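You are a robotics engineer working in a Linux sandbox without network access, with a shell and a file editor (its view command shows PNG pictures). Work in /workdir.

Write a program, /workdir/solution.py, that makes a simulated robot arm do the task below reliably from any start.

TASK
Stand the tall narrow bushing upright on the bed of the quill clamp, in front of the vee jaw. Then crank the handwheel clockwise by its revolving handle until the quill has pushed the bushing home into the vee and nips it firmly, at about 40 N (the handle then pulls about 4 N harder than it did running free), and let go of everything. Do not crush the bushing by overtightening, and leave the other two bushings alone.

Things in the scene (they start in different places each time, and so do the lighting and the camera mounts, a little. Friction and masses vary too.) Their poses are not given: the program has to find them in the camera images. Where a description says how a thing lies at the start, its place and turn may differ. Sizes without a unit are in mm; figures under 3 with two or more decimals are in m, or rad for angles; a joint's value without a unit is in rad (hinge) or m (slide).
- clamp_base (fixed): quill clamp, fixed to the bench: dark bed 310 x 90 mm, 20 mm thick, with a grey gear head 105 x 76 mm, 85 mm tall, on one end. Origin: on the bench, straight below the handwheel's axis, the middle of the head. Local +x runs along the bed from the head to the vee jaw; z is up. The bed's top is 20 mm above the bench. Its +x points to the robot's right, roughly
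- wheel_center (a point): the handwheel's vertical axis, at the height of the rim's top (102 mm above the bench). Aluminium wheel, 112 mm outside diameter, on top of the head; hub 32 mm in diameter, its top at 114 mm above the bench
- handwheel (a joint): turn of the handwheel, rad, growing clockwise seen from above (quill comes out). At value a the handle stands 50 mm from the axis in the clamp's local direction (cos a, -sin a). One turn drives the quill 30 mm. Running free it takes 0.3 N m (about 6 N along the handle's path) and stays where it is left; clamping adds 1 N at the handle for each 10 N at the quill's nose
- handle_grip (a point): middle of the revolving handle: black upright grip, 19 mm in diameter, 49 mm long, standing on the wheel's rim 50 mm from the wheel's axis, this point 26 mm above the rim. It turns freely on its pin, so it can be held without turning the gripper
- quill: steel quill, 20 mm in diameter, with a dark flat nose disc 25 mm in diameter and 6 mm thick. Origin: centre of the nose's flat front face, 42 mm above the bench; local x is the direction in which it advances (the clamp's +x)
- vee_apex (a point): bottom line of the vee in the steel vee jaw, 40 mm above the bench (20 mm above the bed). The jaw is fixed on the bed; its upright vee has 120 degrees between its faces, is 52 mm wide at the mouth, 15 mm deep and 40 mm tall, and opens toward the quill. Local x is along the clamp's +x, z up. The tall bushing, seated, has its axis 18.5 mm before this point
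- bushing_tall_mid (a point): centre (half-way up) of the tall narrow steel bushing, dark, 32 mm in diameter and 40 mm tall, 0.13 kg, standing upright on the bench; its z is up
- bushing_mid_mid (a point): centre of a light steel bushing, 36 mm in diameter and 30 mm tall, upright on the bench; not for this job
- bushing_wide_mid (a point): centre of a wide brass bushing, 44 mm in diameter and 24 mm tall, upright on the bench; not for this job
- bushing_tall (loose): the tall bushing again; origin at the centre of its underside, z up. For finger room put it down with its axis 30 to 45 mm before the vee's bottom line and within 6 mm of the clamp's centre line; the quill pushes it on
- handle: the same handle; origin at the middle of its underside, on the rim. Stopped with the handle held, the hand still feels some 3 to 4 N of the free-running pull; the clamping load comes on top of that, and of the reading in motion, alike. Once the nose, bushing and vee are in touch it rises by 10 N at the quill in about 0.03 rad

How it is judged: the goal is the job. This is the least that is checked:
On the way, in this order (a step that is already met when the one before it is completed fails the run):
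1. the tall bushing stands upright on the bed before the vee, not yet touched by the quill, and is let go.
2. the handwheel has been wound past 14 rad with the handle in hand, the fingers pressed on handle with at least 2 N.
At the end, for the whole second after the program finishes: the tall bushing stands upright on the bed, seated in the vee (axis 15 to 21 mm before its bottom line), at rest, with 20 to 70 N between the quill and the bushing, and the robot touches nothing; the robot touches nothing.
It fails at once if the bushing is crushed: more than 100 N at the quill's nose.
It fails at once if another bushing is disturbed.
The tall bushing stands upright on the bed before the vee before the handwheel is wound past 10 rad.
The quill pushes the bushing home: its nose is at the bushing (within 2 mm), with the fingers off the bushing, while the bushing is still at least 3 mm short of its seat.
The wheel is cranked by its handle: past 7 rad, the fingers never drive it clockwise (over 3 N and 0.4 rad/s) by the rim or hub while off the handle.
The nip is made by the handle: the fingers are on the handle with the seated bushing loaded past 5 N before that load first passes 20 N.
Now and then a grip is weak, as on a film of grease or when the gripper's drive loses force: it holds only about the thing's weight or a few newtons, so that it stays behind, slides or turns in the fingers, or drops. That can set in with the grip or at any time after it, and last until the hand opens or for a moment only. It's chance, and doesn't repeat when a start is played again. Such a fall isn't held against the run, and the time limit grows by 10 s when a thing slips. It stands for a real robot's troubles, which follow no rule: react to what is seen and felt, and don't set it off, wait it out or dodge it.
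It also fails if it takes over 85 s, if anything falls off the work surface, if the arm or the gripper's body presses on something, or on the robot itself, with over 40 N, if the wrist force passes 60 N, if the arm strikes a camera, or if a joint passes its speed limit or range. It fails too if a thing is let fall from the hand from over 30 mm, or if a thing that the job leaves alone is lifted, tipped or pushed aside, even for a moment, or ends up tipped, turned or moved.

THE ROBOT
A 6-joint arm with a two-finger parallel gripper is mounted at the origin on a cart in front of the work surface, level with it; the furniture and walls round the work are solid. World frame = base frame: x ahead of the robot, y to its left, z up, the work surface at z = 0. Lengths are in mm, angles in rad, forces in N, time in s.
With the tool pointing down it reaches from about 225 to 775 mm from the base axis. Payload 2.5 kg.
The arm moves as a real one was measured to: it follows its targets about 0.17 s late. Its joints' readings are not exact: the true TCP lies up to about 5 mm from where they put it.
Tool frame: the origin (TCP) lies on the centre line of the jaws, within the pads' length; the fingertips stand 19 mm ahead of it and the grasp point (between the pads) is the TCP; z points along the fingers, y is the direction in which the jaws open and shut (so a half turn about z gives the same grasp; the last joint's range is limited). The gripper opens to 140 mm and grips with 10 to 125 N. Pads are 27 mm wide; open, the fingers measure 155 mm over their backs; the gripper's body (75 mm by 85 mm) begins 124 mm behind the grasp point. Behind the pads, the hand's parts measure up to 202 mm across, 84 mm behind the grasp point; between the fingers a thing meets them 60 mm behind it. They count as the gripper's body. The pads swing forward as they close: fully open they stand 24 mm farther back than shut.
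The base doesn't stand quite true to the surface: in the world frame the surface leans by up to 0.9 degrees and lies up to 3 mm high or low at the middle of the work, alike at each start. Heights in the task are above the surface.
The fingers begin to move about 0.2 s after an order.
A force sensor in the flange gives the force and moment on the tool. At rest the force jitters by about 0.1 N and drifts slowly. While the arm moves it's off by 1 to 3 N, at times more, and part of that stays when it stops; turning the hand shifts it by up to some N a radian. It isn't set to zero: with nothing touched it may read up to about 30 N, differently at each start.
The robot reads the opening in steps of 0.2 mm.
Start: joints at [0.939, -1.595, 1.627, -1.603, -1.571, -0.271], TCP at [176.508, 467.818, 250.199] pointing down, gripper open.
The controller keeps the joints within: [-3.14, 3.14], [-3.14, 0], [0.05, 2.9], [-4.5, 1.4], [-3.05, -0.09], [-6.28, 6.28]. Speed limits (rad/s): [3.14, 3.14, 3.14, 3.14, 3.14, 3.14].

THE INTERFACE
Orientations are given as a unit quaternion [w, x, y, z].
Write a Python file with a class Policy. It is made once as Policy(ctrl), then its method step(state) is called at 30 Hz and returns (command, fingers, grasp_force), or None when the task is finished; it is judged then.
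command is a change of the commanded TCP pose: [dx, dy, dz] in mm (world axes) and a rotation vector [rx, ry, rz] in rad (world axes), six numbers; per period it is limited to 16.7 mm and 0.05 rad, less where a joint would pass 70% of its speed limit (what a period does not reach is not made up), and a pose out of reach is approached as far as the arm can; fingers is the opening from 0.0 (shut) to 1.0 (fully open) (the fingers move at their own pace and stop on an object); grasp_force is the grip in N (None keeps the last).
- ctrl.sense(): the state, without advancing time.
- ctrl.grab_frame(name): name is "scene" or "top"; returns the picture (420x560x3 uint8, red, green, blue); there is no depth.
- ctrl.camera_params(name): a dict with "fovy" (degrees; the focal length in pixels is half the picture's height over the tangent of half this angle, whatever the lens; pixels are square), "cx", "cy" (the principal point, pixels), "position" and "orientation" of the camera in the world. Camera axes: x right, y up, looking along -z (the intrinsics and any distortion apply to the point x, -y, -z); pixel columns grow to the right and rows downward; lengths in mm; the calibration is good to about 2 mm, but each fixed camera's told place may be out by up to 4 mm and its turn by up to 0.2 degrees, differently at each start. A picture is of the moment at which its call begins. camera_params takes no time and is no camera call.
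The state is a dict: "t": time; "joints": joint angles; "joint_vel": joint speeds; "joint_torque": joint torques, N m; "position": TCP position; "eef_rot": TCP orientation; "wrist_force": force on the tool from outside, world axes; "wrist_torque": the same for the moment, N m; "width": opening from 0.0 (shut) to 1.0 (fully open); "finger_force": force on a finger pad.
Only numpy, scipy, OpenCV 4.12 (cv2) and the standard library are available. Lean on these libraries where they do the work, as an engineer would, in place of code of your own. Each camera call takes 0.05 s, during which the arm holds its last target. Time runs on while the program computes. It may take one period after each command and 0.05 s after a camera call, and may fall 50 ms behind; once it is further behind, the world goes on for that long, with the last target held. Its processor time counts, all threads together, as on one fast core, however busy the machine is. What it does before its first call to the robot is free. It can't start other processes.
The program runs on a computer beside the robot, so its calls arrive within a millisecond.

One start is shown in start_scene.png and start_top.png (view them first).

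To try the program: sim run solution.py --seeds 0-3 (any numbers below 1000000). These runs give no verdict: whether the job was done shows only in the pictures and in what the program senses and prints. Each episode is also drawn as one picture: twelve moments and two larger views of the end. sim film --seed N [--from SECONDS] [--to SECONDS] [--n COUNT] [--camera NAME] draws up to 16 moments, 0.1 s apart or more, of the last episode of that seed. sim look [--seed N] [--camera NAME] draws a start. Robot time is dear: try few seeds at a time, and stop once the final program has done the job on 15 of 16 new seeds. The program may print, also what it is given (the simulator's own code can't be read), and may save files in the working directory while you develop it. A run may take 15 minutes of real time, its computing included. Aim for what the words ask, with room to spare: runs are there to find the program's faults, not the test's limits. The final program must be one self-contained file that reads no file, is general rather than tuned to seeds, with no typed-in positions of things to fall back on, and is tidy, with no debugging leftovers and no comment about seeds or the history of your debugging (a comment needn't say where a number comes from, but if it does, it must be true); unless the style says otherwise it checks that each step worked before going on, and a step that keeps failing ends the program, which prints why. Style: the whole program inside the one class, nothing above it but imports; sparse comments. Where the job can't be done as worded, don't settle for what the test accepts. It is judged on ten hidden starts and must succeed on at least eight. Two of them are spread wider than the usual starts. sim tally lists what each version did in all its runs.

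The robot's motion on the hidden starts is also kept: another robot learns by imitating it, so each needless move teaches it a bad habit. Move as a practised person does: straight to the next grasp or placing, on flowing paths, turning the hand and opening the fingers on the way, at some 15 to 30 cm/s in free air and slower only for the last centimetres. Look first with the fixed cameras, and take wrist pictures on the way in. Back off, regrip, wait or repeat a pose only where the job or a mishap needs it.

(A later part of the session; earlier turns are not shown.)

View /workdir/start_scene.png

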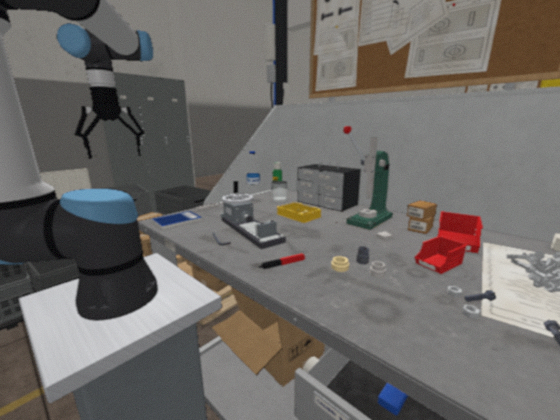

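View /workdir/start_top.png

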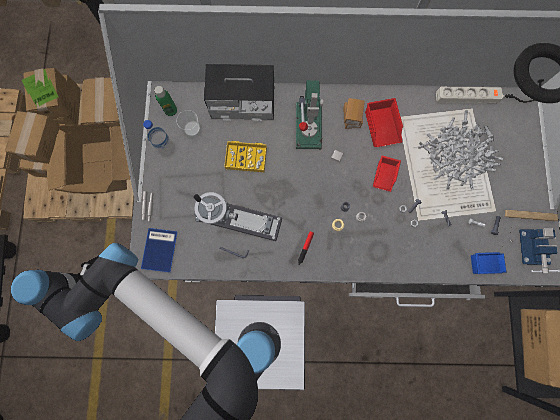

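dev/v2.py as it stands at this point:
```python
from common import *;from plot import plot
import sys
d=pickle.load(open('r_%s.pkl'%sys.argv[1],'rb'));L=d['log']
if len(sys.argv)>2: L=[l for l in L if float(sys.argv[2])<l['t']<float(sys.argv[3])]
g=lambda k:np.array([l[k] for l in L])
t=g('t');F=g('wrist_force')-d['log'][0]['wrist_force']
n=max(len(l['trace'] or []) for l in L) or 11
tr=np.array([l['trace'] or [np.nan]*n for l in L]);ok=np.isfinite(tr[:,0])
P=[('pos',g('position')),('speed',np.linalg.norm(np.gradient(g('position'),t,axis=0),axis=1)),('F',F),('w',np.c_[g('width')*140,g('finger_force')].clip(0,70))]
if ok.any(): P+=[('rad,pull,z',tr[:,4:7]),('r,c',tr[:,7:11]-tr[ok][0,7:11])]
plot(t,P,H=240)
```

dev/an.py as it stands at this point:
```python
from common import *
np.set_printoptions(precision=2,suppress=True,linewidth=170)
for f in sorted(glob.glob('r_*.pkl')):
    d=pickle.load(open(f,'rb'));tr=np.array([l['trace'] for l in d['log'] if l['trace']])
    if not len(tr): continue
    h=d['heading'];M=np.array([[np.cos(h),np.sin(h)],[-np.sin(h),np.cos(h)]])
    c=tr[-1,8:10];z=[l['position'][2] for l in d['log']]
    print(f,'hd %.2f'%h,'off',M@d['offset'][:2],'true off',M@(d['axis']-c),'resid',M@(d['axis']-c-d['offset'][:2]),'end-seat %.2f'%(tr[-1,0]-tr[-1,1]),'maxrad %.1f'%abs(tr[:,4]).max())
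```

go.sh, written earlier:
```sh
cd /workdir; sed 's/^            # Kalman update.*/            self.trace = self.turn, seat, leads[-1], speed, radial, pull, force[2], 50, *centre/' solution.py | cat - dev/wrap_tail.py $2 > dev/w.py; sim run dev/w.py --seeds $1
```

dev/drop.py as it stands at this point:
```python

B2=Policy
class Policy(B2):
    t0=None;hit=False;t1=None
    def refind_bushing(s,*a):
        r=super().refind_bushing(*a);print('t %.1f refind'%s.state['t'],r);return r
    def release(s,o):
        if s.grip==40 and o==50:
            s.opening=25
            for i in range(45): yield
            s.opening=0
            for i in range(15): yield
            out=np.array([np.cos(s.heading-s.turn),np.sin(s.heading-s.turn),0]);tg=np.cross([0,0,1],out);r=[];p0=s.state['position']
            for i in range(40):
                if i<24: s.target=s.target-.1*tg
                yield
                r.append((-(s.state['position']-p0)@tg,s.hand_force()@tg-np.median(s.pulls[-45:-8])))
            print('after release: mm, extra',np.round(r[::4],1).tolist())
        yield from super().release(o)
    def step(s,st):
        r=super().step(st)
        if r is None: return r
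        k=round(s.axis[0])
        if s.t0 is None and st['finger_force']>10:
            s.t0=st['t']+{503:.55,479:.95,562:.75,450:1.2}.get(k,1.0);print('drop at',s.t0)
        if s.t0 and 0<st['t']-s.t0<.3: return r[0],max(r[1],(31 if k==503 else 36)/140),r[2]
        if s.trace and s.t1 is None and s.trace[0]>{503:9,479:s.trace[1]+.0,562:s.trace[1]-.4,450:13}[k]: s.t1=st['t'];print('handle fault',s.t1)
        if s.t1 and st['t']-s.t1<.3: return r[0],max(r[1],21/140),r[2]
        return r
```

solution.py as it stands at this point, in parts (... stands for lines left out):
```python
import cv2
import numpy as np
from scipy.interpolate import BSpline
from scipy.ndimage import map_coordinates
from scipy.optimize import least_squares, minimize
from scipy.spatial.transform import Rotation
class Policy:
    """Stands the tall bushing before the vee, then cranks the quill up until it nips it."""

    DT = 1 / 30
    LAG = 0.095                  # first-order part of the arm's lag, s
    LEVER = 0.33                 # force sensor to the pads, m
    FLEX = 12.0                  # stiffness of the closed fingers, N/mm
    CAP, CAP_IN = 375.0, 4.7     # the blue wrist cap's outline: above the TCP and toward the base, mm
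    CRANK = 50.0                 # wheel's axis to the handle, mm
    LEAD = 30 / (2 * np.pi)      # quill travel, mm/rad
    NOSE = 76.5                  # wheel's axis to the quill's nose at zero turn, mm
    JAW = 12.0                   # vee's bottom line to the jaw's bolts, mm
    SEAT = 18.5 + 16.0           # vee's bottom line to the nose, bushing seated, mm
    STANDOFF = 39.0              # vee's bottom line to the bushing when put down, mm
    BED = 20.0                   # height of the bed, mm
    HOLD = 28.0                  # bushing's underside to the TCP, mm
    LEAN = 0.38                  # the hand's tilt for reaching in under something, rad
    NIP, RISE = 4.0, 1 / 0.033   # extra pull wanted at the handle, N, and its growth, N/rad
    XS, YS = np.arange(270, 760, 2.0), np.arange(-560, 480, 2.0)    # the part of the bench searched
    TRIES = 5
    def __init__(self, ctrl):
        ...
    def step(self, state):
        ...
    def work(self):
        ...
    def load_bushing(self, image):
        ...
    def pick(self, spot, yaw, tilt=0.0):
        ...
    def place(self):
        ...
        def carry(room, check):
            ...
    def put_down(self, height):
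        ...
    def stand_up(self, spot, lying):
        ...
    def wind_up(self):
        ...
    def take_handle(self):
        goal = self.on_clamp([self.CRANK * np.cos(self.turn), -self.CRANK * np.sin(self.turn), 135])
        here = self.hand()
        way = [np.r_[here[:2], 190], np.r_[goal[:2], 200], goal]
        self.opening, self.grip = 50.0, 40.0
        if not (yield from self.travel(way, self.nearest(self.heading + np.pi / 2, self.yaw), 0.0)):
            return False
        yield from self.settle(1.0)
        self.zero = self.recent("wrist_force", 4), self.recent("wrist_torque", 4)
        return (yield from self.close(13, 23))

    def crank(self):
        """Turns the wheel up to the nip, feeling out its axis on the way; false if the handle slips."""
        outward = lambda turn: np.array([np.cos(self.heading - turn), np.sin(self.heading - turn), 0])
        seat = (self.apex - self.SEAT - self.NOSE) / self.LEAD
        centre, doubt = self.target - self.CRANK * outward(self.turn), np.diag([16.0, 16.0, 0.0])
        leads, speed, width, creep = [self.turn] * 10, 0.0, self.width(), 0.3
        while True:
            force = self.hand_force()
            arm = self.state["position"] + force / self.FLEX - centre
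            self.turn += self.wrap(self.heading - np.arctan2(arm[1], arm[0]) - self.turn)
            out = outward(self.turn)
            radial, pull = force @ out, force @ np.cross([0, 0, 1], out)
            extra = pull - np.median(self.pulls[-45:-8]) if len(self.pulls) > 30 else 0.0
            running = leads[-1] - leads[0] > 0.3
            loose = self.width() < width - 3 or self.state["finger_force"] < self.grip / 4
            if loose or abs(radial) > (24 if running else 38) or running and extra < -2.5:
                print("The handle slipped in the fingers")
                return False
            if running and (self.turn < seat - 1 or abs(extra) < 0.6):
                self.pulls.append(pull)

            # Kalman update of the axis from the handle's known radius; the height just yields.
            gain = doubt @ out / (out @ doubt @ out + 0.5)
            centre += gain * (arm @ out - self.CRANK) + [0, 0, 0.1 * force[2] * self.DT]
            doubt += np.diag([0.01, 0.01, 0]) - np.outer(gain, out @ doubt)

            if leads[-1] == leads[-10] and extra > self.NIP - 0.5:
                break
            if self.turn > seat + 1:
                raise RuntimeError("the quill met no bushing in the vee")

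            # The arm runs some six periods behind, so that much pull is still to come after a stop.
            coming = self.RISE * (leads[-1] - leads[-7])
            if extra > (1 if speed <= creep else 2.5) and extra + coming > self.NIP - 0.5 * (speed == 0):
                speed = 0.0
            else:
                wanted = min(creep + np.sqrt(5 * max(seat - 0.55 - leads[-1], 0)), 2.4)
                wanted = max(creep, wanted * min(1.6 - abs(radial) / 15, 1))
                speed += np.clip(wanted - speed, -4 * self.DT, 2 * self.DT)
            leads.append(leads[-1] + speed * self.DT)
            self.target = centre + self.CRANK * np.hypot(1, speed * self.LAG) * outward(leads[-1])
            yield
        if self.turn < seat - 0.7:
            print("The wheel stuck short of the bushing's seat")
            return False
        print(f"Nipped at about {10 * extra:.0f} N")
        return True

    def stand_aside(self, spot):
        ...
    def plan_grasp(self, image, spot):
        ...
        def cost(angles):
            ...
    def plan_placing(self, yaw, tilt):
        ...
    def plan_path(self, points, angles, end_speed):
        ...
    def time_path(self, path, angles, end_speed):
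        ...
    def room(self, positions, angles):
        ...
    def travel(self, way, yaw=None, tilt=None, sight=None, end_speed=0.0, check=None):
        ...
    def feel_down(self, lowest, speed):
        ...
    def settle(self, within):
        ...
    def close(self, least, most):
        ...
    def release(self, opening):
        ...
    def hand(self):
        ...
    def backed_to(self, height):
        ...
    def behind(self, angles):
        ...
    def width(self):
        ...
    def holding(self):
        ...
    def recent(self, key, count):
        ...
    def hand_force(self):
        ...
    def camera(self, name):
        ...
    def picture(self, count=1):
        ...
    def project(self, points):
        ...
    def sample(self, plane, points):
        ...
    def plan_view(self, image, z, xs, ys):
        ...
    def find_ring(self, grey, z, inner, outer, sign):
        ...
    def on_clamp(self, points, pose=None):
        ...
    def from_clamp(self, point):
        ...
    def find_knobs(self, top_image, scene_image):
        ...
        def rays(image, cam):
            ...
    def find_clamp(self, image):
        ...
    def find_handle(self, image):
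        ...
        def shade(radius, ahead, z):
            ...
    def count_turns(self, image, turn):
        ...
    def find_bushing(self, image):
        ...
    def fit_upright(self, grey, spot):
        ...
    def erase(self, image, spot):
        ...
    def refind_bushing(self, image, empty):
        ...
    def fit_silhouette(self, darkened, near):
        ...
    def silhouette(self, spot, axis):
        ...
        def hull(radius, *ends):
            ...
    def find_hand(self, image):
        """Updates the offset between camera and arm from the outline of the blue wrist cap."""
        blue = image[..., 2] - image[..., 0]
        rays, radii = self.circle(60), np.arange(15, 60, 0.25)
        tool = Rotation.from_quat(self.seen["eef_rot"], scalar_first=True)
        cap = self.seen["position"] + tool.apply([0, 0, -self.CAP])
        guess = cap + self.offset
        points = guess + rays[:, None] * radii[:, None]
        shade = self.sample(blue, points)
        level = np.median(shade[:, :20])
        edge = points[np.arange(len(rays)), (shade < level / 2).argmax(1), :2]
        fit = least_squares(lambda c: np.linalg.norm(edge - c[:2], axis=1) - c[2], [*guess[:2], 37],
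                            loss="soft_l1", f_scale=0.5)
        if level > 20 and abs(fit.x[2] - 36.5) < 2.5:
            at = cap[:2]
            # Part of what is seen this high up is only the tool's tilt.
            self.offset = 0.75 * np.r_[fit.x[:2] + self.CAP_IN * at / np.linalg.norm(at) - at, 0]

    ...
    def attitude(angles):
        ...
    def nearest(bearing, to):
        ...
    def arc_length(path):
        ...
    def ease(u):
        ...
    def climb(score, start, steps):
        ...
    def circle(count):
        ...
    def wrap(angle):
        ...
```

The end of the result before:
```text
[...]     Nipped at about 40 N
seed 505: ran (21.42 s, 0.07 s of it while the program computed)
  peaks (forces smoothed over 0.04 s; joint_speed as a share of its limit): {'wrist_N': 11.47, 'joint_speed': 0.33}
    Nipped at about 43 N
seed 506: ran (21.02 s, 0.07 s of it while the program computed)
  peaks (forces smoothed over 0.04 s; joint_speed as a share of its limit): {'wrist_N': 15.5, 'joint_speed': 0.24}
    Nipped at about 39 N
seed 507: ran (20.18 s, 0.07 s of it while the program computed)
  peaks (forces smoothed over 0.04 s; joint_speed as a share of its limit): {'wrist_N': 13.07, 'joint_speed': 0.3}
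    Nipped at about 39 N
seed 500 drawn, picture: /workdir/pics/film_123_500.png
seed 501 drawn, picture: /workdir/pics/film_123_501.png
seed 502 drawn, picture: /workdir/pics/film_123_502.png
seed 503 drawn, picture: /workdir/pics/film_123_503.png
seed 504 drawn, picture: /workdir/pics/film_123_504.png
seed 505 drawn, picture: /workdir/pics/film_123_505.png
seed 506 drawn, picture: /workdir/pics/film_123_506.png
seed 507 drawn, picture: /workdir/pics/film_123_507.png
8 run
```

```bash
cd /workdir/dev; sed -i 's/503:.55,/503:.75,/; s/(31 if k==503 else 36)/36/' drop.py; sh go.sh 26 dev/drop.py | grep -v offset; sh go.sh 500 | tee o.txt; n=$(grep -o "log [0-9_-]*" o.txt | cut -d' ' -f2); python3 v2.py $n; python3 an.py | grep $n
```

View /workdir/dev/z.png

```text
seed 26: ran (49.81 s, 0.06 s of it while the program computed)
  peaks (forces smoothed over 0.04 s; joint_speed as a share of its limit): {'wrist_N': 19.01, 'joint_speed': 0.4}
  printed:
    drop at 5.1417
    The bushing slipped in the fingers
    t 7.9 refind (array([ 440.21848739, -228.24369748,    0.        ]), np.float64(4.886921905584122))
    The bushing has fallen over
    t 21.9 refind (array([ 357.3651336 , -249.31448682,    0.        ]), None)
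    handle fault 31.8083
    The handle slipped in the fingers
    Nipped at about 39 N
    after release: mm, extra [[0.0, -4.9], [0.1, -3.9], [0.2, -1.6], [0.3, 0.9], [0.4, 3.5], [0.7, 4.2], [1.0, 4.4], [1.3, 4.6], [1.4, 4.7], [1.4, 4.7]]
    log 503_67 t 48.4 apex 206.3
seed 26 drawn, picture: /workdir/pics/film_124_26.png
1 run
seed 500: ran (21.51 s, 0.06 s of it while the program computed)
  peaks (forces smoothed over 0.04 s; joint_speed as a share of its limit): {'wrist_N': 38.77, 'joint_speed': 0.37}
  printed:
    t 0.0 offset [6.1 1.7 0. ] at [177. 468. 250.]
    t 3.3 offset [ 3.7 -1.8  0. ] at [ 364. -243.  141.]
    t 6.5 offset [ 4.6 -3.   0. ] at [522.  62. 117.]
    Nipped at about 40 N
    log 555_268 t 20.1 apex 200.1
seed 500 drawn, picture: /workdir/pics/film_125_500.png
1 run
r_555_268.pkl hd -1.63 off [2.71 4.78] true off [3.17 9.21] resid [0.45 4.43] end-seat 0.02 maxrad 32.7
```

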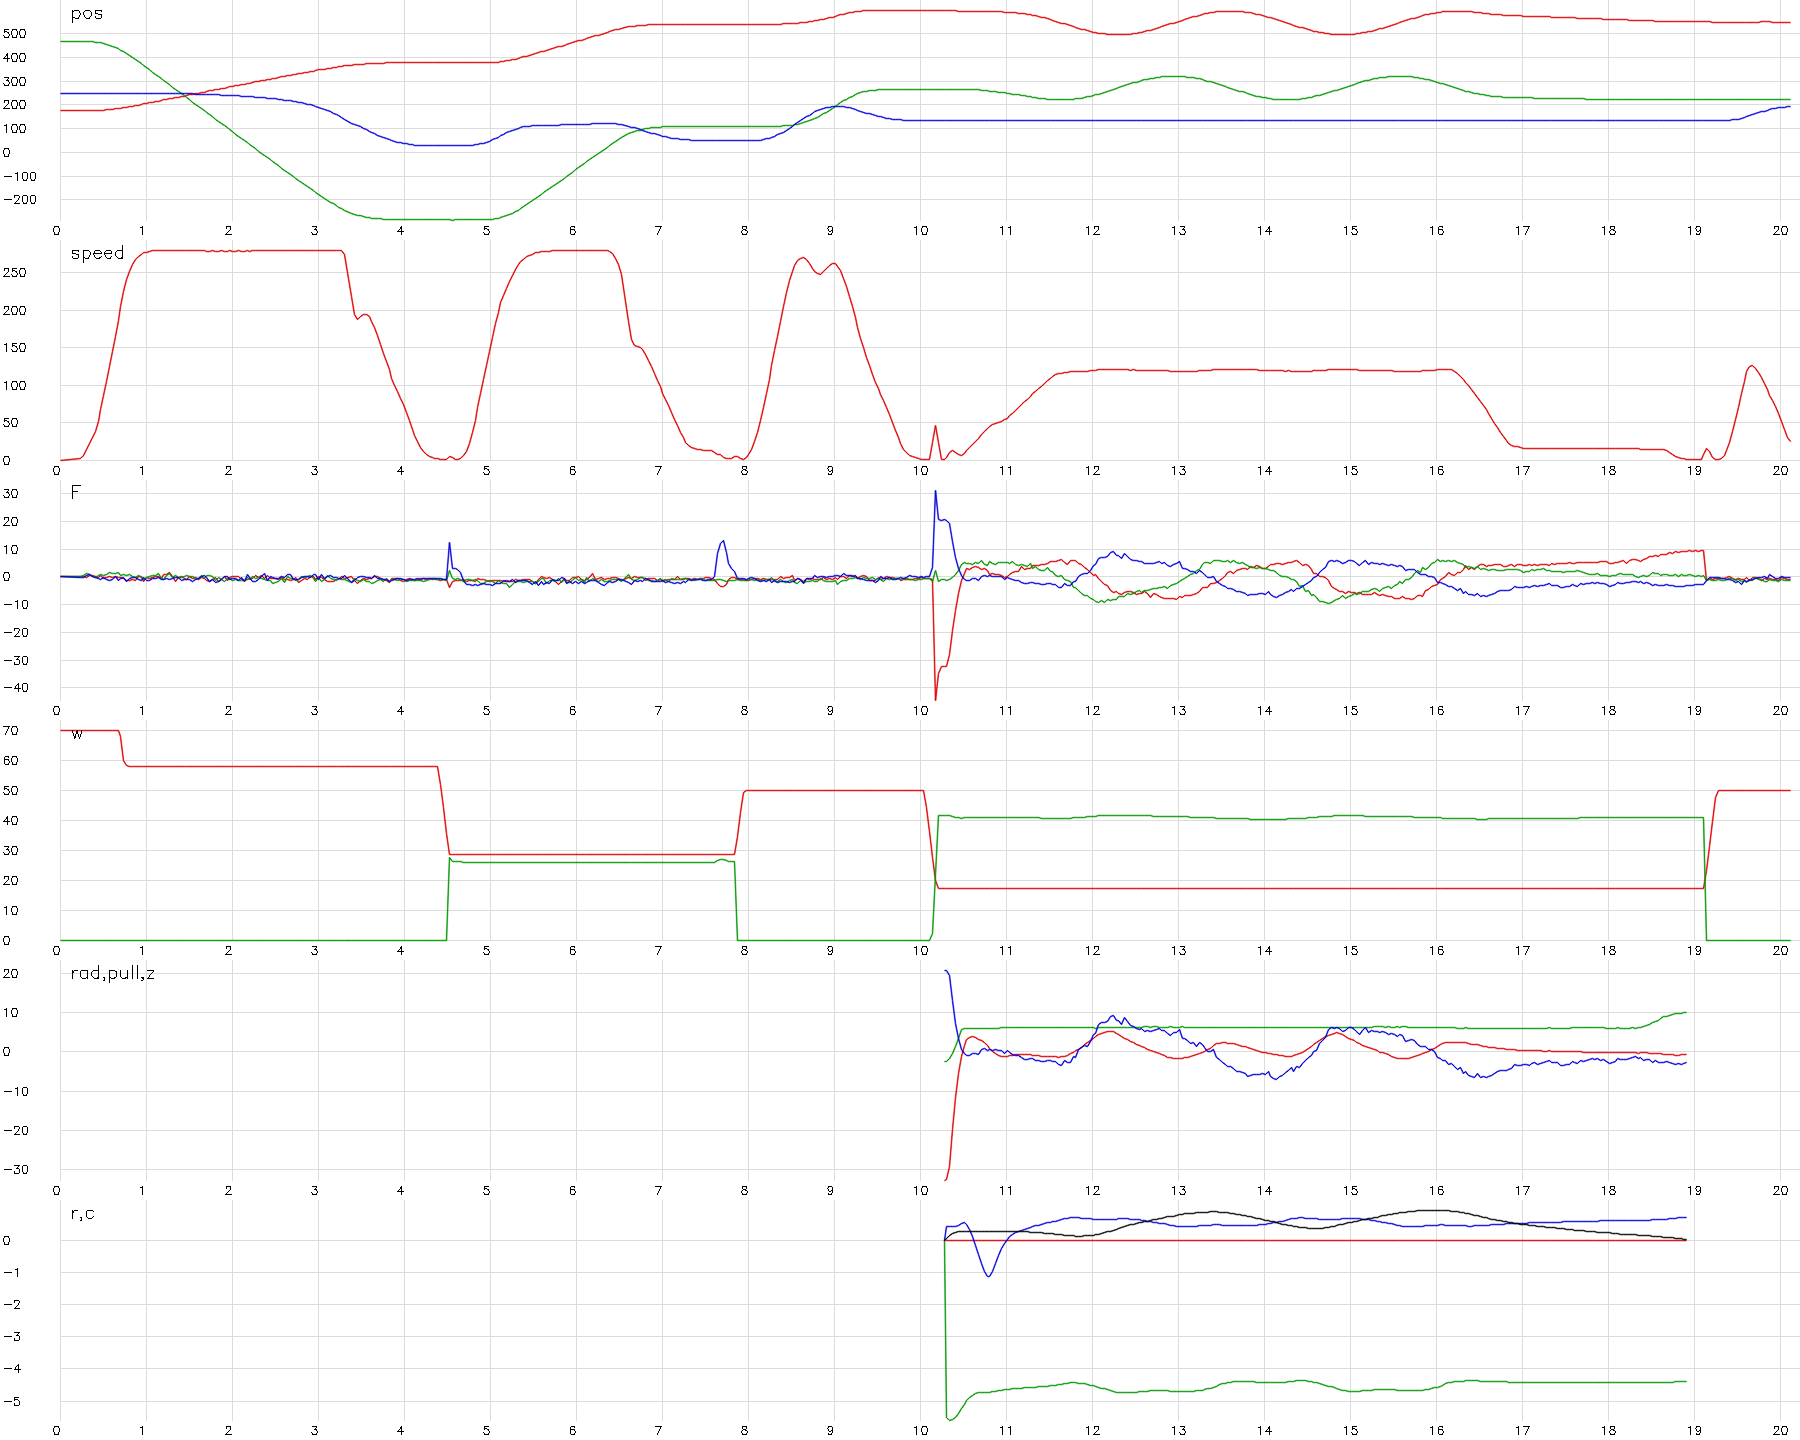

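```bash
cd /workdir; python3 - <<'E'
s=open('solution.py').read()
def rep(a,b):
    global s
    assert s.count(a)==1,a
    s=s.replace(a,b)
rep("375.0, 4.7 ","375.0, 6.0 ")
rep("self.offset = 0.75 *","self.offset = 0.8 *")
rep("        self.opening, self.grip = 50.0, 40.0\n","        # A light grip at first, until the hand has centred itself on the handle.\n        self.opening, self.grip = 50.0, 12.0\n")
rep("self.yaw), 0.0)):","self.yaw), 0.0, sight=45)):")
rep("self.close(13, 23)","self.close(14, 34)")
rep("leads, speed, width, creep = [self.turn] * 10, 0.0, self.width(), 0.3","leads, speed, creep = [self.turn] * 10, 0.0, 0.3")
rep('loose = self.width() < width - 3 or self.state["finger_force"] < self.grip / 4','loose = self.width() < 14 or self.state["finger_force"] < 6')
rep("            if running and (self.turn","            if len(leads) > 20:\n                self.grip = 40.0\n            if running and (self.turn")
open('solution.py','w').write(s)
E
cd dev; cat > err.py <<'E'

B2=Policy
class Policy(B2):
    def find_hand(s,im):
        super().find_hand(im)
        if s.grip==12: s.offset=s.offset-[4,0,0]
E
sed -i 's/s.grip==40 and o==50/s.grip==40 and o==50/' drop.py
sh go.sh 500 dev/err.py; python3 v2.py 555_268 9 13;  python3 an.py | grep 555_268
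```

View /workdir/dev/z.png

```text
seed 500: ran (21.73 s, 0.07 s of it while the program computed)
  peaks (forces smoothed over 0.04 s; joint_speed as a share of its limit): {'wrist_N': 27.15, 'joint_speed': 0.37}
  printed:
    t 0.0 offset [6.9 2.8 0. ] at [177. 468. 250.]
    t 3.3 offset [ 4.7 -2.5  0. ] at [ 363. -244.  141.]
    t 6.5 offset [ 5.9 -3.1  0. ] at [521.  63. 117.]
    t 9.1 offset [ 7.  -2.6  0. ] at [581. 218. 192.]
    Nipped at about 39 N
    log 555_268 t 20.3 apex 200.1
seed 500 drawn, picture: /workdir/pics/film_126_500.png
1 run
r_555_268.pkl hd -1.63 off [2.38 3.16] true off [2.89 9.34] resid [0.51 6.18] end-seat 0.03 maxrad 23.3
```

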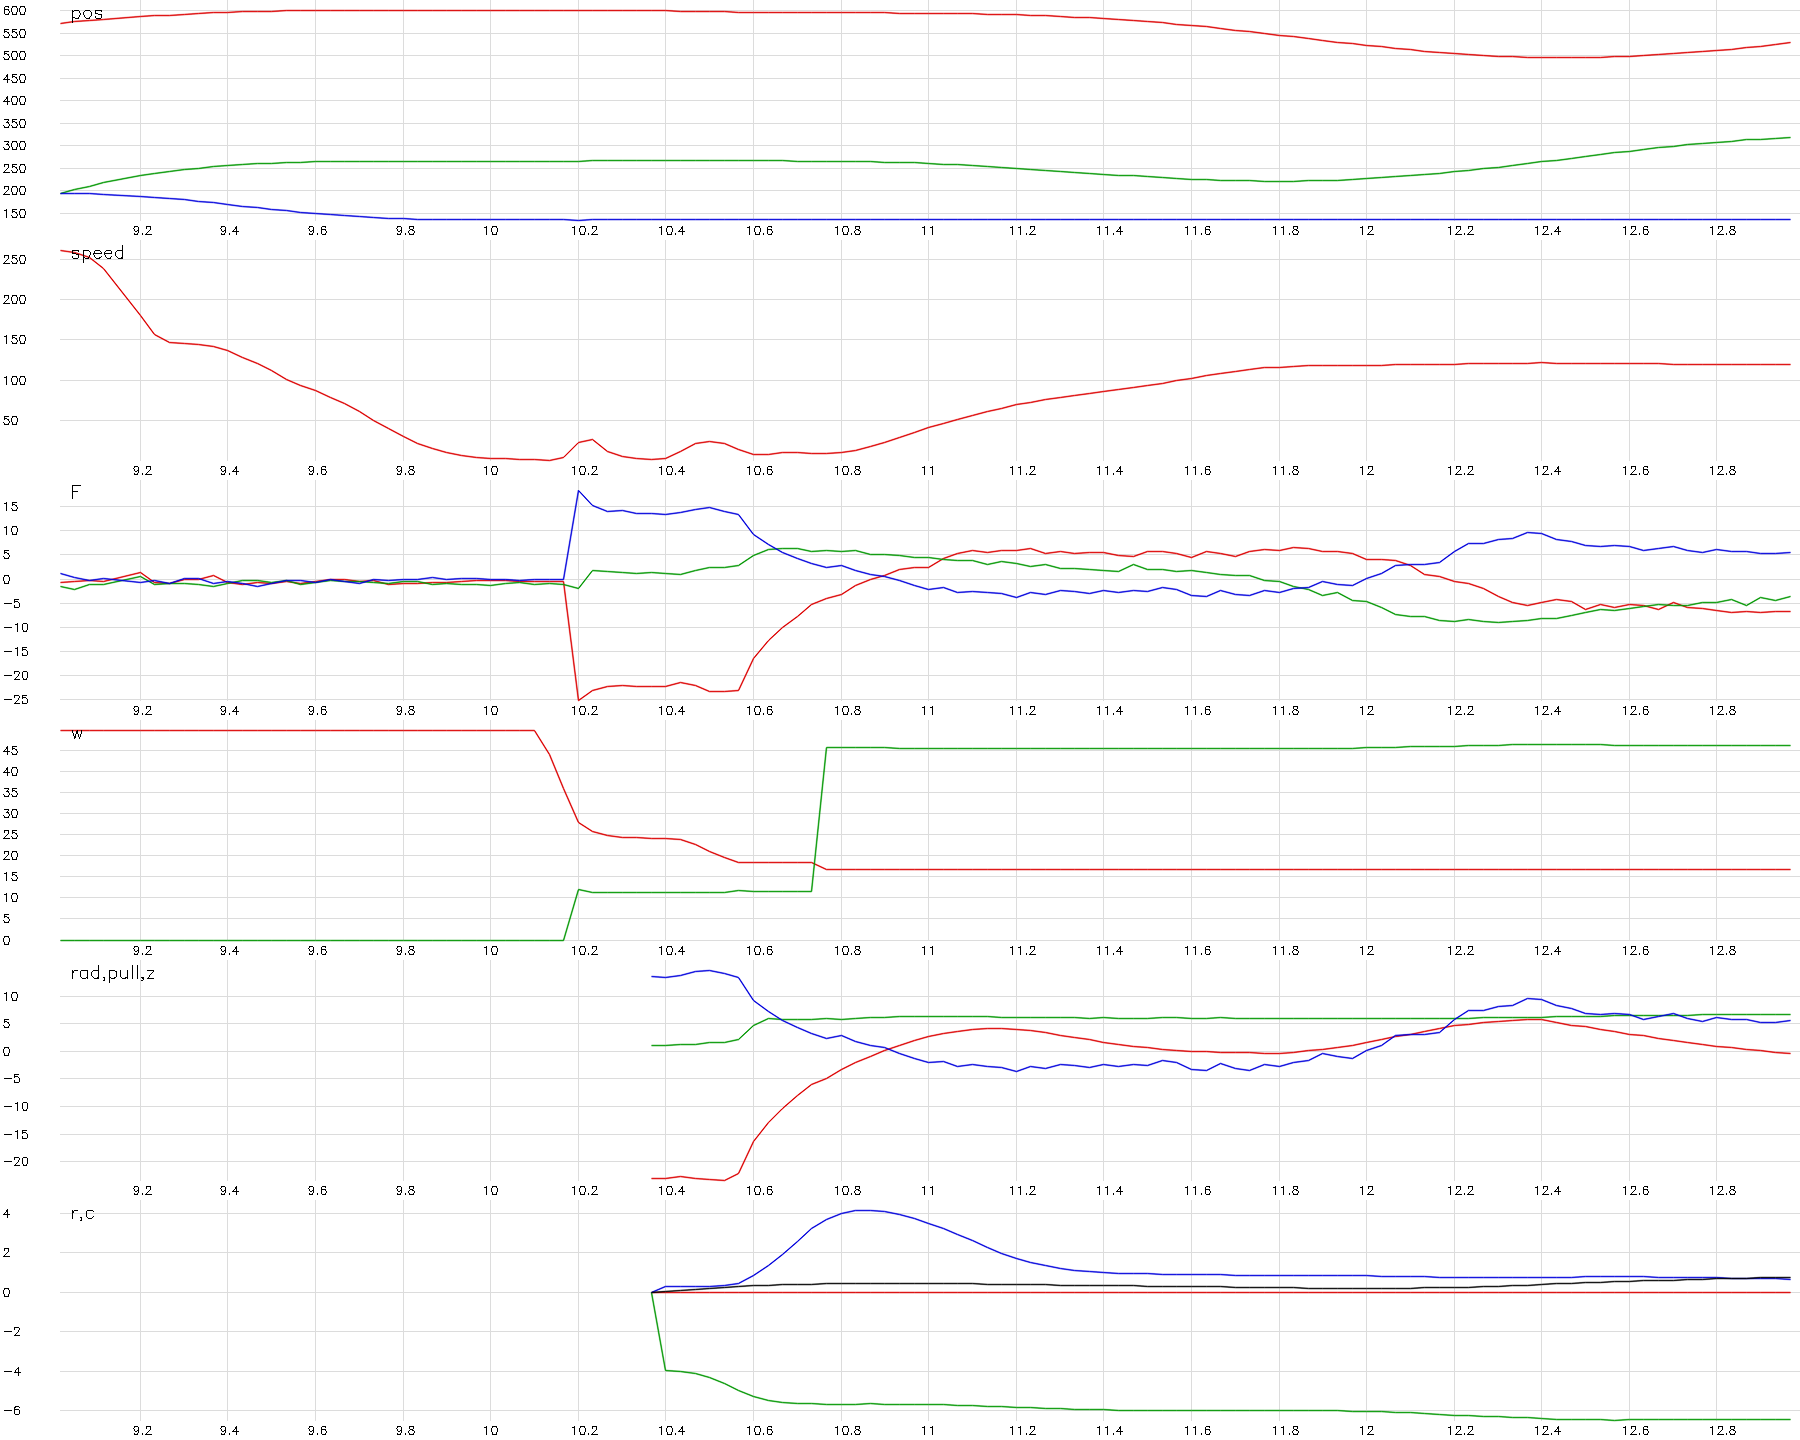

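```bash
cd /workdir; sed -i 's/loose = self.width() < 14/loose = self.width() < 13/' solution.py; sed -n 1,235p solution.py; md5sum solution.py; sim run solution.py --seeds 600-607 | grep -v "printed:"
```

```text
import cv2
import numpy as np
from scipy.interpolate import BSpline
from scipy.ndimage import map_coordinates
from scipy.optimize import least_squares, minimize
from scipy.spatial.transform import Rotation


class Policy:
    """Stands the tall bushing before the vee, then cranks the quill up until it nips it."""

    DT = 1 / 30
    LAG = 0.095                  # first-order part of the arm's lag, s
    LEVER = 0.33                 # force sensor to the pads, m
    FLEX = 12.0                  # stiffness of the closed fingers, N/mm
    CAP, CAP_IN = 375.0, 6.0     # the blue wrist cap's outline: above the TCP and toward the base, mm
    CRANK = 50.0                 # wheel's axis to the handle, mm
    LEAD = 30 / (2 * np.pi)      # quill travel, mm/rad
    NOSE = 76.5                  # wheel's axis to the quill's nose at zero turn, mm
    JAW = 12.0                   # vee's bottom line to the jaw's bolts, mm
    SEAT = 18.5 + 16.0           # vee's bottom line to the nose, bushing seated, mm
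    STANDOFF = 39.0              # vee's bottom line to the bushing when put down, mm
    BED = 20.0                   # height of the bed, mm
    HOLD = 28.0                  # bushing's underside to the TCP, mm
    LEAN = 0.38                  # the hand's tilt for reaching in under something, rad
    NIP, RISE = 4.0, 1 / 0.033   # extra pull wanted at the handle, N, and its growth, N/rad
    XS, YS = np.arange(270, 760, 2.0), np.arange(-560, 480, 2.0)    # the part of the bench searched
    TRIES = 5

    def __init__(self, ctrl):
        self.ctrl = ctrl
        self.top, self.scene = self.camera("top"), self.camera("scene")
        self.state = ctrl.sense()
        self.history = [self.state]
        self.target = np.array(self.state["position"], float)
        jaws = Rotation.from_quat(self.state["eef_rot"], scalar_first=True).apply([0, 1, 0])
        self.yaw, self.tilt = np.arctan2(jaws[1], jaws[0]), 0.0
        self.opening, self.grip = 140.0, 40.0
        self.offset = np.zeros(3)    # where the camera sees the hand, less where the joints put it
        self.pulls = []              # free-running pull at the handle, N
        self.job = self.work()

    def step(self, state):
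        self.state = state
        self.history = self.history[-30:] + [state]
        position, attitude = self.target.copy(), self.attitude([self.yaw, self.tilt])
        try:
            next(self.job)
        except StopIteration:
            return None
        except RuntimeError as why:
            print("Giving up:", why)
            return None
        turn = (self.attitude([self.yaw, self.tilt]) * attitude.inv()).as_rotvec()
        return np.r_[self.target - position, turn], self.opening / 140, self.grip

    # ---- the job

    def work(self):
        image = self.picture(2)
        self.knobs = self.find_knobs(image, self.ctrl.grab_frame("scene"))
        self.find_clamp(image)
        self.turn = self.count_turns(image, self.find_handle(image))
        self.find_hand(image)
        yield from self.load_bushing(image)
        yield from self.wind_up()

    def load_bushing(self, image):
        self.home = spot = self.find_bushing(image)
        empty, lying = self.erase(image, spot), None
        for _ in range(self.TRIES):
            if lying is not None:
                yield from self.stand_up(spot, lying)
            elif (yield from self.pick(*self.plan_grasp(image, spot))) and (yield from self.place()):
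                return
            yield from self.stand_aside(self.hand())
            image = self.picture(2)
            spot, lying = self.refind_bushing(image, empty)
            x, y = self.from_clamp(spot)
            if lying is None and 28 < self.apex - x < 48 and abs(y) < 6:
                return
        raise RuntimeError("the bushing could not be stood before the vee")

    def pick(self, spot, yaw, tilt=0.0):
        # Where it has fallen there may be little room, so there the fingers feel their way down.
        strayed = np.linalg.norm(spot - self.home) > 15
        here, goal = self.hand(), spot + [0, 0, self.HOLD + 38 * strayed]
        way = [goal + (135 - goal[2]) * self.behind([yaw, tilt]), goal]
        if np.linalg.norm((spot - here)[:2]) > 400:
            way.insert(0, np.r_[0.3 * here[:2] + 0.7 * way[0][:2], here[2]])
        self.opening, self.grip = 44.0 if strayed else 58.0, 25.0
        if not (yield from self.travel(way, yaw, tilt, sight=75, end_speed=20 * strayed)):
            return False
        if strayed:
            yield from self.feel_down(spot[2] + self.HOLD, 20)
        self.hold = self.target[2] - spot[2]
        yield from self.settle(1.5)
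        return (yield from self.close(22, 36))

    def place(self):
        """Carries the bushing to the bed and lets go; true if nothing felt amiss on the way."""
        start, width = self.hand(), self.width()
        spot, yaw, _ = self.plan_placing(self.yaw, self.tilt)
        goal = spot + [0, 0, self.hold]
        firm = lambda: abs(self.width() - width) < 1.5 and self.state["finger_force"] > self.grip / 2

        def carry(room, check):
            up = self.backed_to(110 + room)
            way = [up, np.r_[(up + goal)[:2] / 2, 110 + room], np.r_[goal[:2], 125 + room], goal + [0, 0, room]]
            return self.travel(way, yaw, sight=50, end_speed=12, check=check)

        if (yield from carry(5, firm)):
            yield from self.put_down(goal[2])
            return abs(self.target[2] - goal[2]) < 3.5
        print("The bushing slipped in the fingers")
        yield from self.settle(2)
        below = [end for end in (start, goal) if np.linalg.norm((self.hand() - end)[:2]) < 5]
        if self.holding() and not below:
            yield from carry(30, self.holding)
        if self.holding():
            yield from self.put_down((below[0] if below else goal)[2])
        return False

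    def put_down(self, height):
        yield from self.feel_down(height - 7, 12)
        yield from self.release(50)

    def stand_up(self, spot, lying):
        """Takes a fallen bushing back to its free place, grips it there aslant and turns it upright."""
        print("The bushing has fallen over")
        if not (yield from self.pick(spot, self.nearest(lying + np.pi / 2, self.yaw))):
            return
        # Laid across the arm's reach, so that the wrist leans sideways and not toward the base.
        across = np.arctan2(self.home[1], self.home[0]) + np.pi / 2
        swing = self.nearest(across, lying) - lying
        along = np.array([np.cos(lying + swing), np.sin(lying + swing), 0])
        lean = np.pi / 4 * np.sign(np.sin(self.yaw - lying))
        way = [np.r_[spot[:2], 125], np.r_[self.home[:2], 125], self.home + [0, 0, self.hold + 5]]
        if not (yield from self.travel(way, self.yaw + swing, end_speed=12, check=self.holding)):
            return
        yield from self.put_down(self.hold)
        goal = self.home + [0, 0, self.HOLD]
        if not (yield from self.travel([goal + 8 * along + [0, 0, 1]], tilt=lean)):
            return
        yield from self.settle(0.5)
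        if not (yield from self.close(22, 36)):
            return
        way = [goal + [0, 0, 80], goal + [0, 0, 7]]
        if (yield from self.travel(way, tilt=-lean, end_speed=12, check=self.holding)):
            yield from self.put_down(self.HOLD)

    def wind_up(self):
        for _ in range(self.TRIES):
            if (yield from self.take_handle()) and (yield from self.crank()):
                yield from self.release(50)
                yield from self.travel([self.hand() + [0, 0, 60]])
                yield from self.settle(2)
                return
            yield from self.stand_aside(self.on_clamp([0, 0, 0]))
            self.turn += self.wrap(self.find_handle(self.picture(2)) - self.turn)
        raise RuntimeError("the wheel could not be wound up to the nip")

    def take_handle(self):
        goal = self.on_clamp([self.CRANK * np.cos(self.turn), -self.CRANK * np.sin(self.turn), 135])
        here = self.hand()
        way = [np.r_[here[:2], 190], np.r_[goal[:2], 200], goal]
        # A light grip at first, until the hand has centred itself on the handle.
        self.opening, self.grip = 50.0, 12.0
        if not (yield from self.travel(way, self.nearest(self.heading + np.pi / 2, self.yaw), 0.0, sight=45)):
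            return False
        yield from self.settle(1.0)
        self.zero = self.recent("wrist_force", 4), self.recent("wrist_torque", 4)
        return (yield from self.close(14, 34))

    def crank(self):
        """Turns the wheel up to the nip, feeling out its axis on the way; false if the handle slips."""
        outward = lambda turn: np.array([np.cos(self.heading - turn), np.sin(self.heading - turn), 0])
        seat = (self.apex - self.SEAT - self.NOSE) / self.LEAD
        centre, doubt = self.target - self.CRANK * outward(self.turn), np.diag([16.0, 16.0, 0.0])
        leads, speed, creep = [self.turn] * 10, 0.0, 0.3
        while True:
            force = self.hand_force()
            arm = self.state["position"] + force / self.FLEX - centre
            self.turn += self.wrap(self.heading - np.arctan2(arm[1], arm[0]) - self.turn)
            out = outward(self.turn)
            radial, pull = force @ out, force @ np.cross([0, 0, 1], out)
            extra = pull - np.median(self.pulls[-45:-8]) if len(self.pulls) > 30 else 0.0
            running = leads[-1] - leads[0] > 0.3
            loose = self.width() < 13 or self.state["finger_force"] < 6
            if loose or abs(radial) > (24 if running else 38) or running and extra < -2.5:
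                print("The handle slipped in the fingers")
                return False
            if len(leads) > 20:
                self.grip = 40.0
            if running and (self.turn < seat - 1 or abs(extra) < 0.6):
                self.pulls.append(pull)

            # Kalman update of the axis from the handle's known radius; the height just yields.
            gain = doubt @ out / (out @ doubt @ out + 0.5)
            centre += gain * (arm @ out - self.CRANK) + [0, 0, 0.1 * force[2] * self.DT]
            doubt += np.diag([0.01, 0.01, 0]) - np.outer(gain, out @ doubt)

            if leads[-1] == leads[-10] and extra > self.NIP - 0.5:
                break
            if self.turn > seat + 1:
                raise RuntimeError("the quill met no bushing in the vee")

            # The arm runs some six periods behind, so that much pull is still to come after a stop.
            coming = self.RISE * (leads[-1] - leads[-7])
            if extra > (1 if speed <= creep else 2.5) and extra + coming > self.NIP - 0.5 * (speed == 0):
                speed = 0.0
            else:
                wanted = min(creep + np.sqrt(5 * max(seat - 0.55 - leads[-1], 0)), 2.4)
                wanted = max(creep, wanted * min(1.6 - abs(radial) / 15, 1))
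                speed += np.clip(wanted - speed, -4 * self.DT, 2 * self.DT)
            leads.append(leads[-1] + speed * self.DT)
            self.target = centre + self.CRANK * np.hypot(1, speed * self.LAG) * outward(leads[-1])
            yield
        if self.turn < seat - 0.7:
            print("The wheel stuck short of the bushing's seat")
            return False
        print(f"Nipped at about {10 * extra:.0f} N")
        return True

    def stand_aside(self, spot):
        """Lets go and swings the arm to the right, out of the camera's view of the spot."""
        yield from self.release(58)
        reach = np.linalg.norm(spot[:2])
        bearing = max(np.arctan2(spot[1], spot[0]) - 240 / reach, -1.1)
        way = [self.backed_to(215), [reach * np.cos(bearing), reach * np.sin(bearing), 200]]
        yield from self.travel(way, tilt=0.0)
        yield from self.settle(3)

    # ---- planning

734e3a65b73198371816bdd9ea58a065  solution.py
seed 600: ran (23.0 s, 0.07 s of it while the program computed)
  peaks (forces smoothed over 0.04 s; joint_speed as a share of its limit): {'wrist_N': 12.62, 'joint_speed': 0.45}
    Nipped at about 40 N
seed 601: ran (22.93 s, 0.07 s of it while the program computed)
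  peaks (forces smoothed over 0.04 s; joint_speed as a share of its limit): {'wrist_N': 13.51, 'joint_speed': 0.28}
    Nipped at about 41 N
seed 602: ran (20.13 s, 0.07 s of it while the program computed)
  peaks (forces smoothed over 0.04 s; joint_speed as a share of its limit): {'wrist_N': 16.07, 'joint_speed': 0.31}
    Nipped at about 39 N
seed 603: ran (21.9 s, 0.07 s of it while the program computed)
  peaks (forces smoothed over 0.04 s; joint_speed as a share of its limit): {'wrist_N': 11.05, 'joint_speed': 0.28}
    Nipped at about 38 N
seed 604: ran (20.16 s, 0.06 s of it while the program computed)
  peaks (forces smoothed over 0.04 s; joint_speed as a share of its limit): {'wrist_N': 16.07, 'joint_speed': 0.45}
    Nipped at about 38 N
seed 605: ran (21.13 s, 0.07 s of it while the program computed)
  peaks (forces smoothed over 0.04 s; joint_speed as a share of its limit): {'wrist_N': 12.83, 'joint_speed': 0.25}
    Nipped at about 37 N
seed 606: ran (21.56 s, 0.06 s of it while the program computed)
  peaks (forces smoothed over 0.04 s; joint_speed as a share of its limit): {'wrist_N': 10.86, 'joint_speed': 0.33}
    Nipped at about 38 N
seed 607: ran (22.5 s, 0.07 s of it while the program computed)
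  peaks (forces smoothed over 0.04 s; joint_speed as a share of its limit): {'wrist_N': 11.82, 'joint_speed': 0.3}
    Nipped at about 38 N
seed 600 drawn, picture: /workdir/pics/film_134_600.png
seed 601 drawn, picture: /workdir/pics/film_134_601.png
seed 602 drawn, picture: /workdir/pics/film_134_602.png
seed 603 drawn, picture: /workdir/pics/film_134_603.png
seed 604 drawn, picture: /workdir/pics/film_134_604.png
seed 605 drawn, picture: /workdir/pics/film_134_605.png
seed 606 drawn, picture: /workdir/pics/film_134_606.png
seed 607 drawn, picture: /workdir/pics/film_134_607.png
8 run
```

```bash
cd /workdir; sim run solution.py --seeds 608-615 | grep -v "printed:\|drawn"; python3 - <<'E'
import cv2,glob,numpy as np,os
L=[]
for s in range(600,616):
    f=max(glob.glob('pics/film_*_%d.png'%s),key=os.path.getmtime);im=cv2.imread(f)
    a=cv2.resize(im[70:190,90:250],None,fx=2,fy=2,interpolation=cv2.INTER_CUBIC)
    b=im[675+140:675+380,600+180:600+500]
    x=np.clip(np.hstack([a,b])*1.3,0,255).astype(np.uint8);cv2.putText(x,str(s),(3,16),0,.6,(0,255,255));L.append(x)
L+=[L[0]*0]*2
cv2.imwrite('dev/z.png',np.vstack([np.hstack(L[i:i+3]) for i in range(0,18,3)]))
E
```

View /workdir/dev/z.png

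```text
seed 608: ran (21.47 s, 0.07 s of it while the program computed)
  peaks (forces smoothed over 0.04 s; joint_speed as a share of its limit): {'wrist_N': 10.35, 'joint_speed': 0.34}
    Nipped at about 40 N
seed 609: ran (21.73 s, 0.07 s of it while the program computed)
  peaks (forces smoothed over 0.04 s; joint_speed as a share of its limit): {'wrist_N': 12.06, 'joint_speed': 0.34}
    Nipped at about 40 N
seed 610: ran (21.41 s, 0.07 s of it while the program computed)
  peaks (forces smoothed over 0.04 s; joint_speed as a share of its limit): {'wrist_N': 16.11, 'joint_speed': 0.34}
    Nipped at about 37 N
seed 611: ran (21.53 s, 0.07 s of it while the program computed)
  peaks (forces smoothed over 0.04 s; joint_speed as a share of its limit): {'wrist_N': 11.67, 'joint_speed': 0.26}
    Nipped at about 41 N
seed 612: ran (21.3 s, 0.07 s of it while the program computed)
  peaks (forces smoothed over 0.04 s; joint_speed as a share of its limit): {'wrist_N': 12.41, 'joint_speed': 0.35}
    Nipped at about 38 N
seed 613: ran (21.37 s, 0.07 s of it while the program computed)
  peaks (forces smoothed over 0.04 s; joint_speed as a share of its limit): {'wrist_N': 12.62, 'joint_speed': 0.34}
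    Nipped at about 41 N
seed 614: ran (19.33 s, 0.07 s of it while the program computed)
  peaks (forces smoothed over 0.04 s; joint_speed as a share of its limit): {'wrist_N': 12.5, 'joint_speed': 0.34}
    Nipped at about 39 N
seed 615: ran (22.42 s, 0.06 s of it while the program computed)
  peaks (forces smoothed over 0.04 s; joint_speed as a share of its limit): {'wrist_N': 12.44, 'joint_speed': 0.31}
    Nipped at about 40 N
8 run
```

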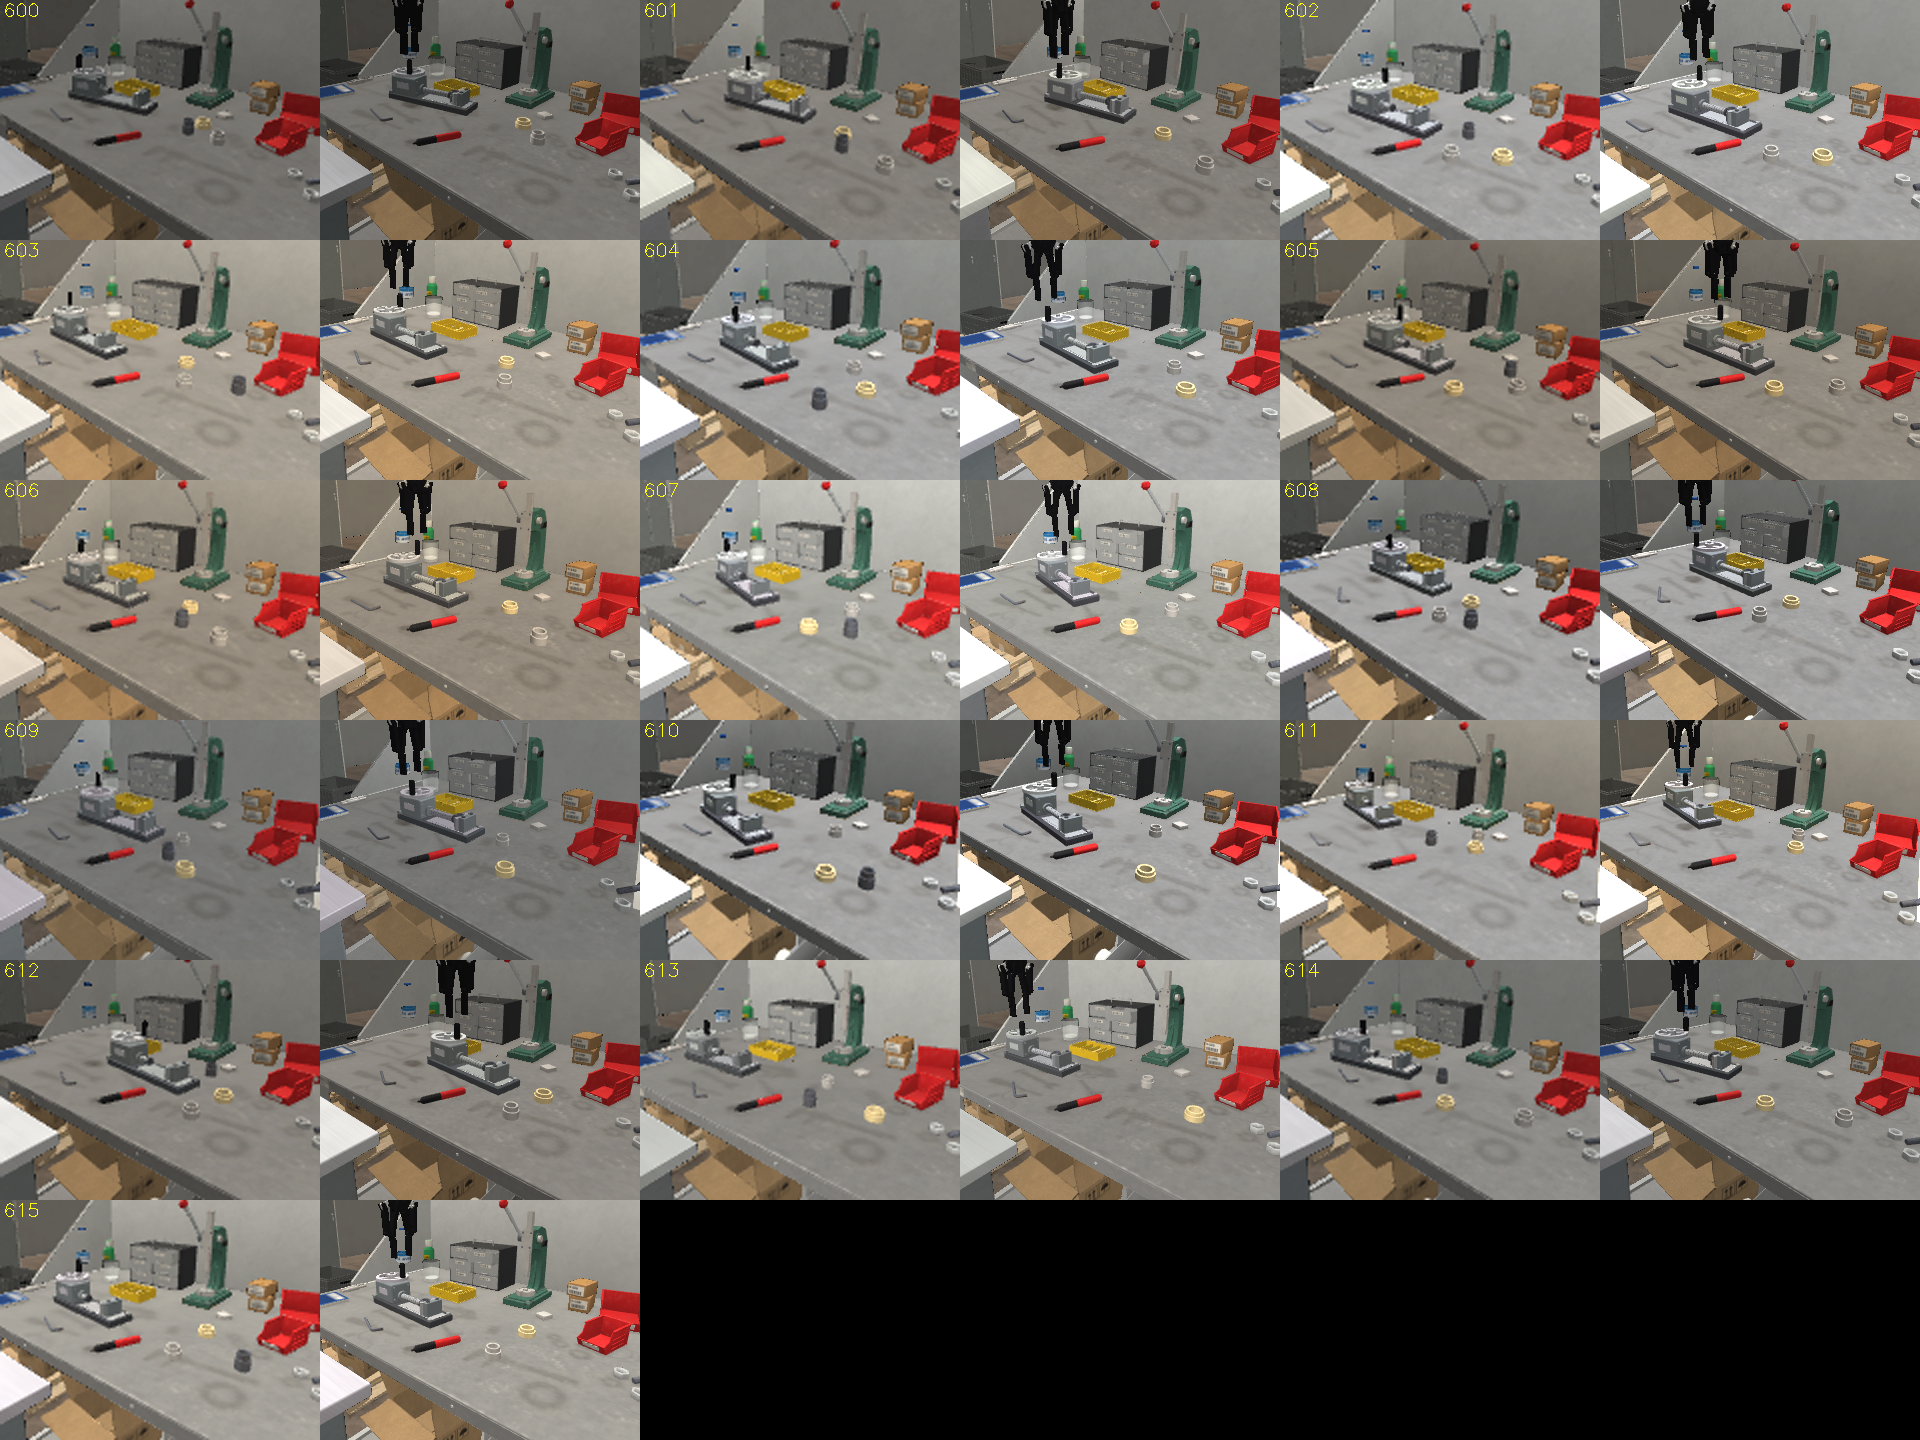

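```bash
cd /workdir; sim tally | tail -40; md5sum solution.py; grep -n -i "seed\|debug\|trace\|open(" solution.py; wc -l solution.py; grep -n "#" solution.py | sed -n 18,60p
```

```text
versions 1-8: 83 runs
version 9, dev/w.py: 2 runs, on seeds 31-32; peak wrist force 22 N, highest fall 0 mm, largest shift of a thing to be left alone 0 mm
version 10, solution.py: 8 runs, on seeds 100-107; peak wrist force 22 N, highest fall 0 mm, largest shift of a thing to be left alone 0 mm
version 11, dev/w.py: 1 runs, on seeds 100; peak wrist force 13 N, highest fall 2 mm, largest shift of a thing to be left alone 0 mm
version 12, solution.py: 8 runs, on seeds 300-307; peak wrist force 14 N, highest fall 0 mm, largest shift of a thing to be left alone 0 mm
version 13, dev/w.py: 2 runs, on seeds 302,304; peak wrist force 13 N, highest fall 1 mm, largest shift of a thing to be left alone 0 mm
version 14, solution.py: 8 runs, on seeds 400-407; peak wrist force 70 N, highest fall 0 mm, largest shift of a thing to be left alone 0 mm
version 15, dev/w.py: 3 runs, on seeds 402,405,500; peak wrist force 39 N, highest fall 0 mm, largest shift of a thing to be left alone 0 mm
version 16, dev/w.py: 1 runs, on seeds 30; peak wrist force 16 N, highest fall 0 mm, largest shift of a thing to be left alone 0 mm
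version 17, solution.py: 8 runs, on seeds 500-507; peak wrist force 39 N, highest fall 0 mm, largest shift of a thing to be left alone 0 mm
version 18, dev/w.py: 1 runs, on seeds 26; peak wrist force 19 N, highest fall 59 mm, largest shift of a thing to be left alone 0 mm
version 19, dev/w.py: 1 runs, on seeds 500; peak wrist force 27 N, highest fall 0 mm, largest shift of a thing to be left alone 0 mm
version 20, solution.py as it stands: 16 runs, on seeds 600-615; peak wrist force 16 N, highest fall 0 mm, largest shift of a thing to be left alone 0 mm
734e3a65b73198371816bdd9ea58a065  solution.py
633 solution.py
57:    # ---- the job
85:        # Where it has fallen there may be little room, so there the fingers feel their way down.
133:        # Laid across the arm's reach, so that the wrist leans sideways and not toward the base.
167:        # A light grip at first, until the hand has centred itself on the handle.
198:            # Kalman update of the axis from the handle's known radius; the height just yields.
208:            # The arm runs some six periods behind, so that much pull is still to come after a stop.
234:    # ---- planning
320:    # ---- moving and feeling
409:    # ---- seeing
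472:        # Edges of the wheel's rim and of the bed's light plate, with normals toward their light side.
486:        # The jaw's place along the bed shows in its two bolts, darker than the block round them.
548:        likely[labels[[0, -1]]] = likely[labels[:, [0, -1]]] = False    # the arm reaches in from outside
595:            # Part of what is seen this high up is only the tool's tilt.
598:    # ---- geometry
```

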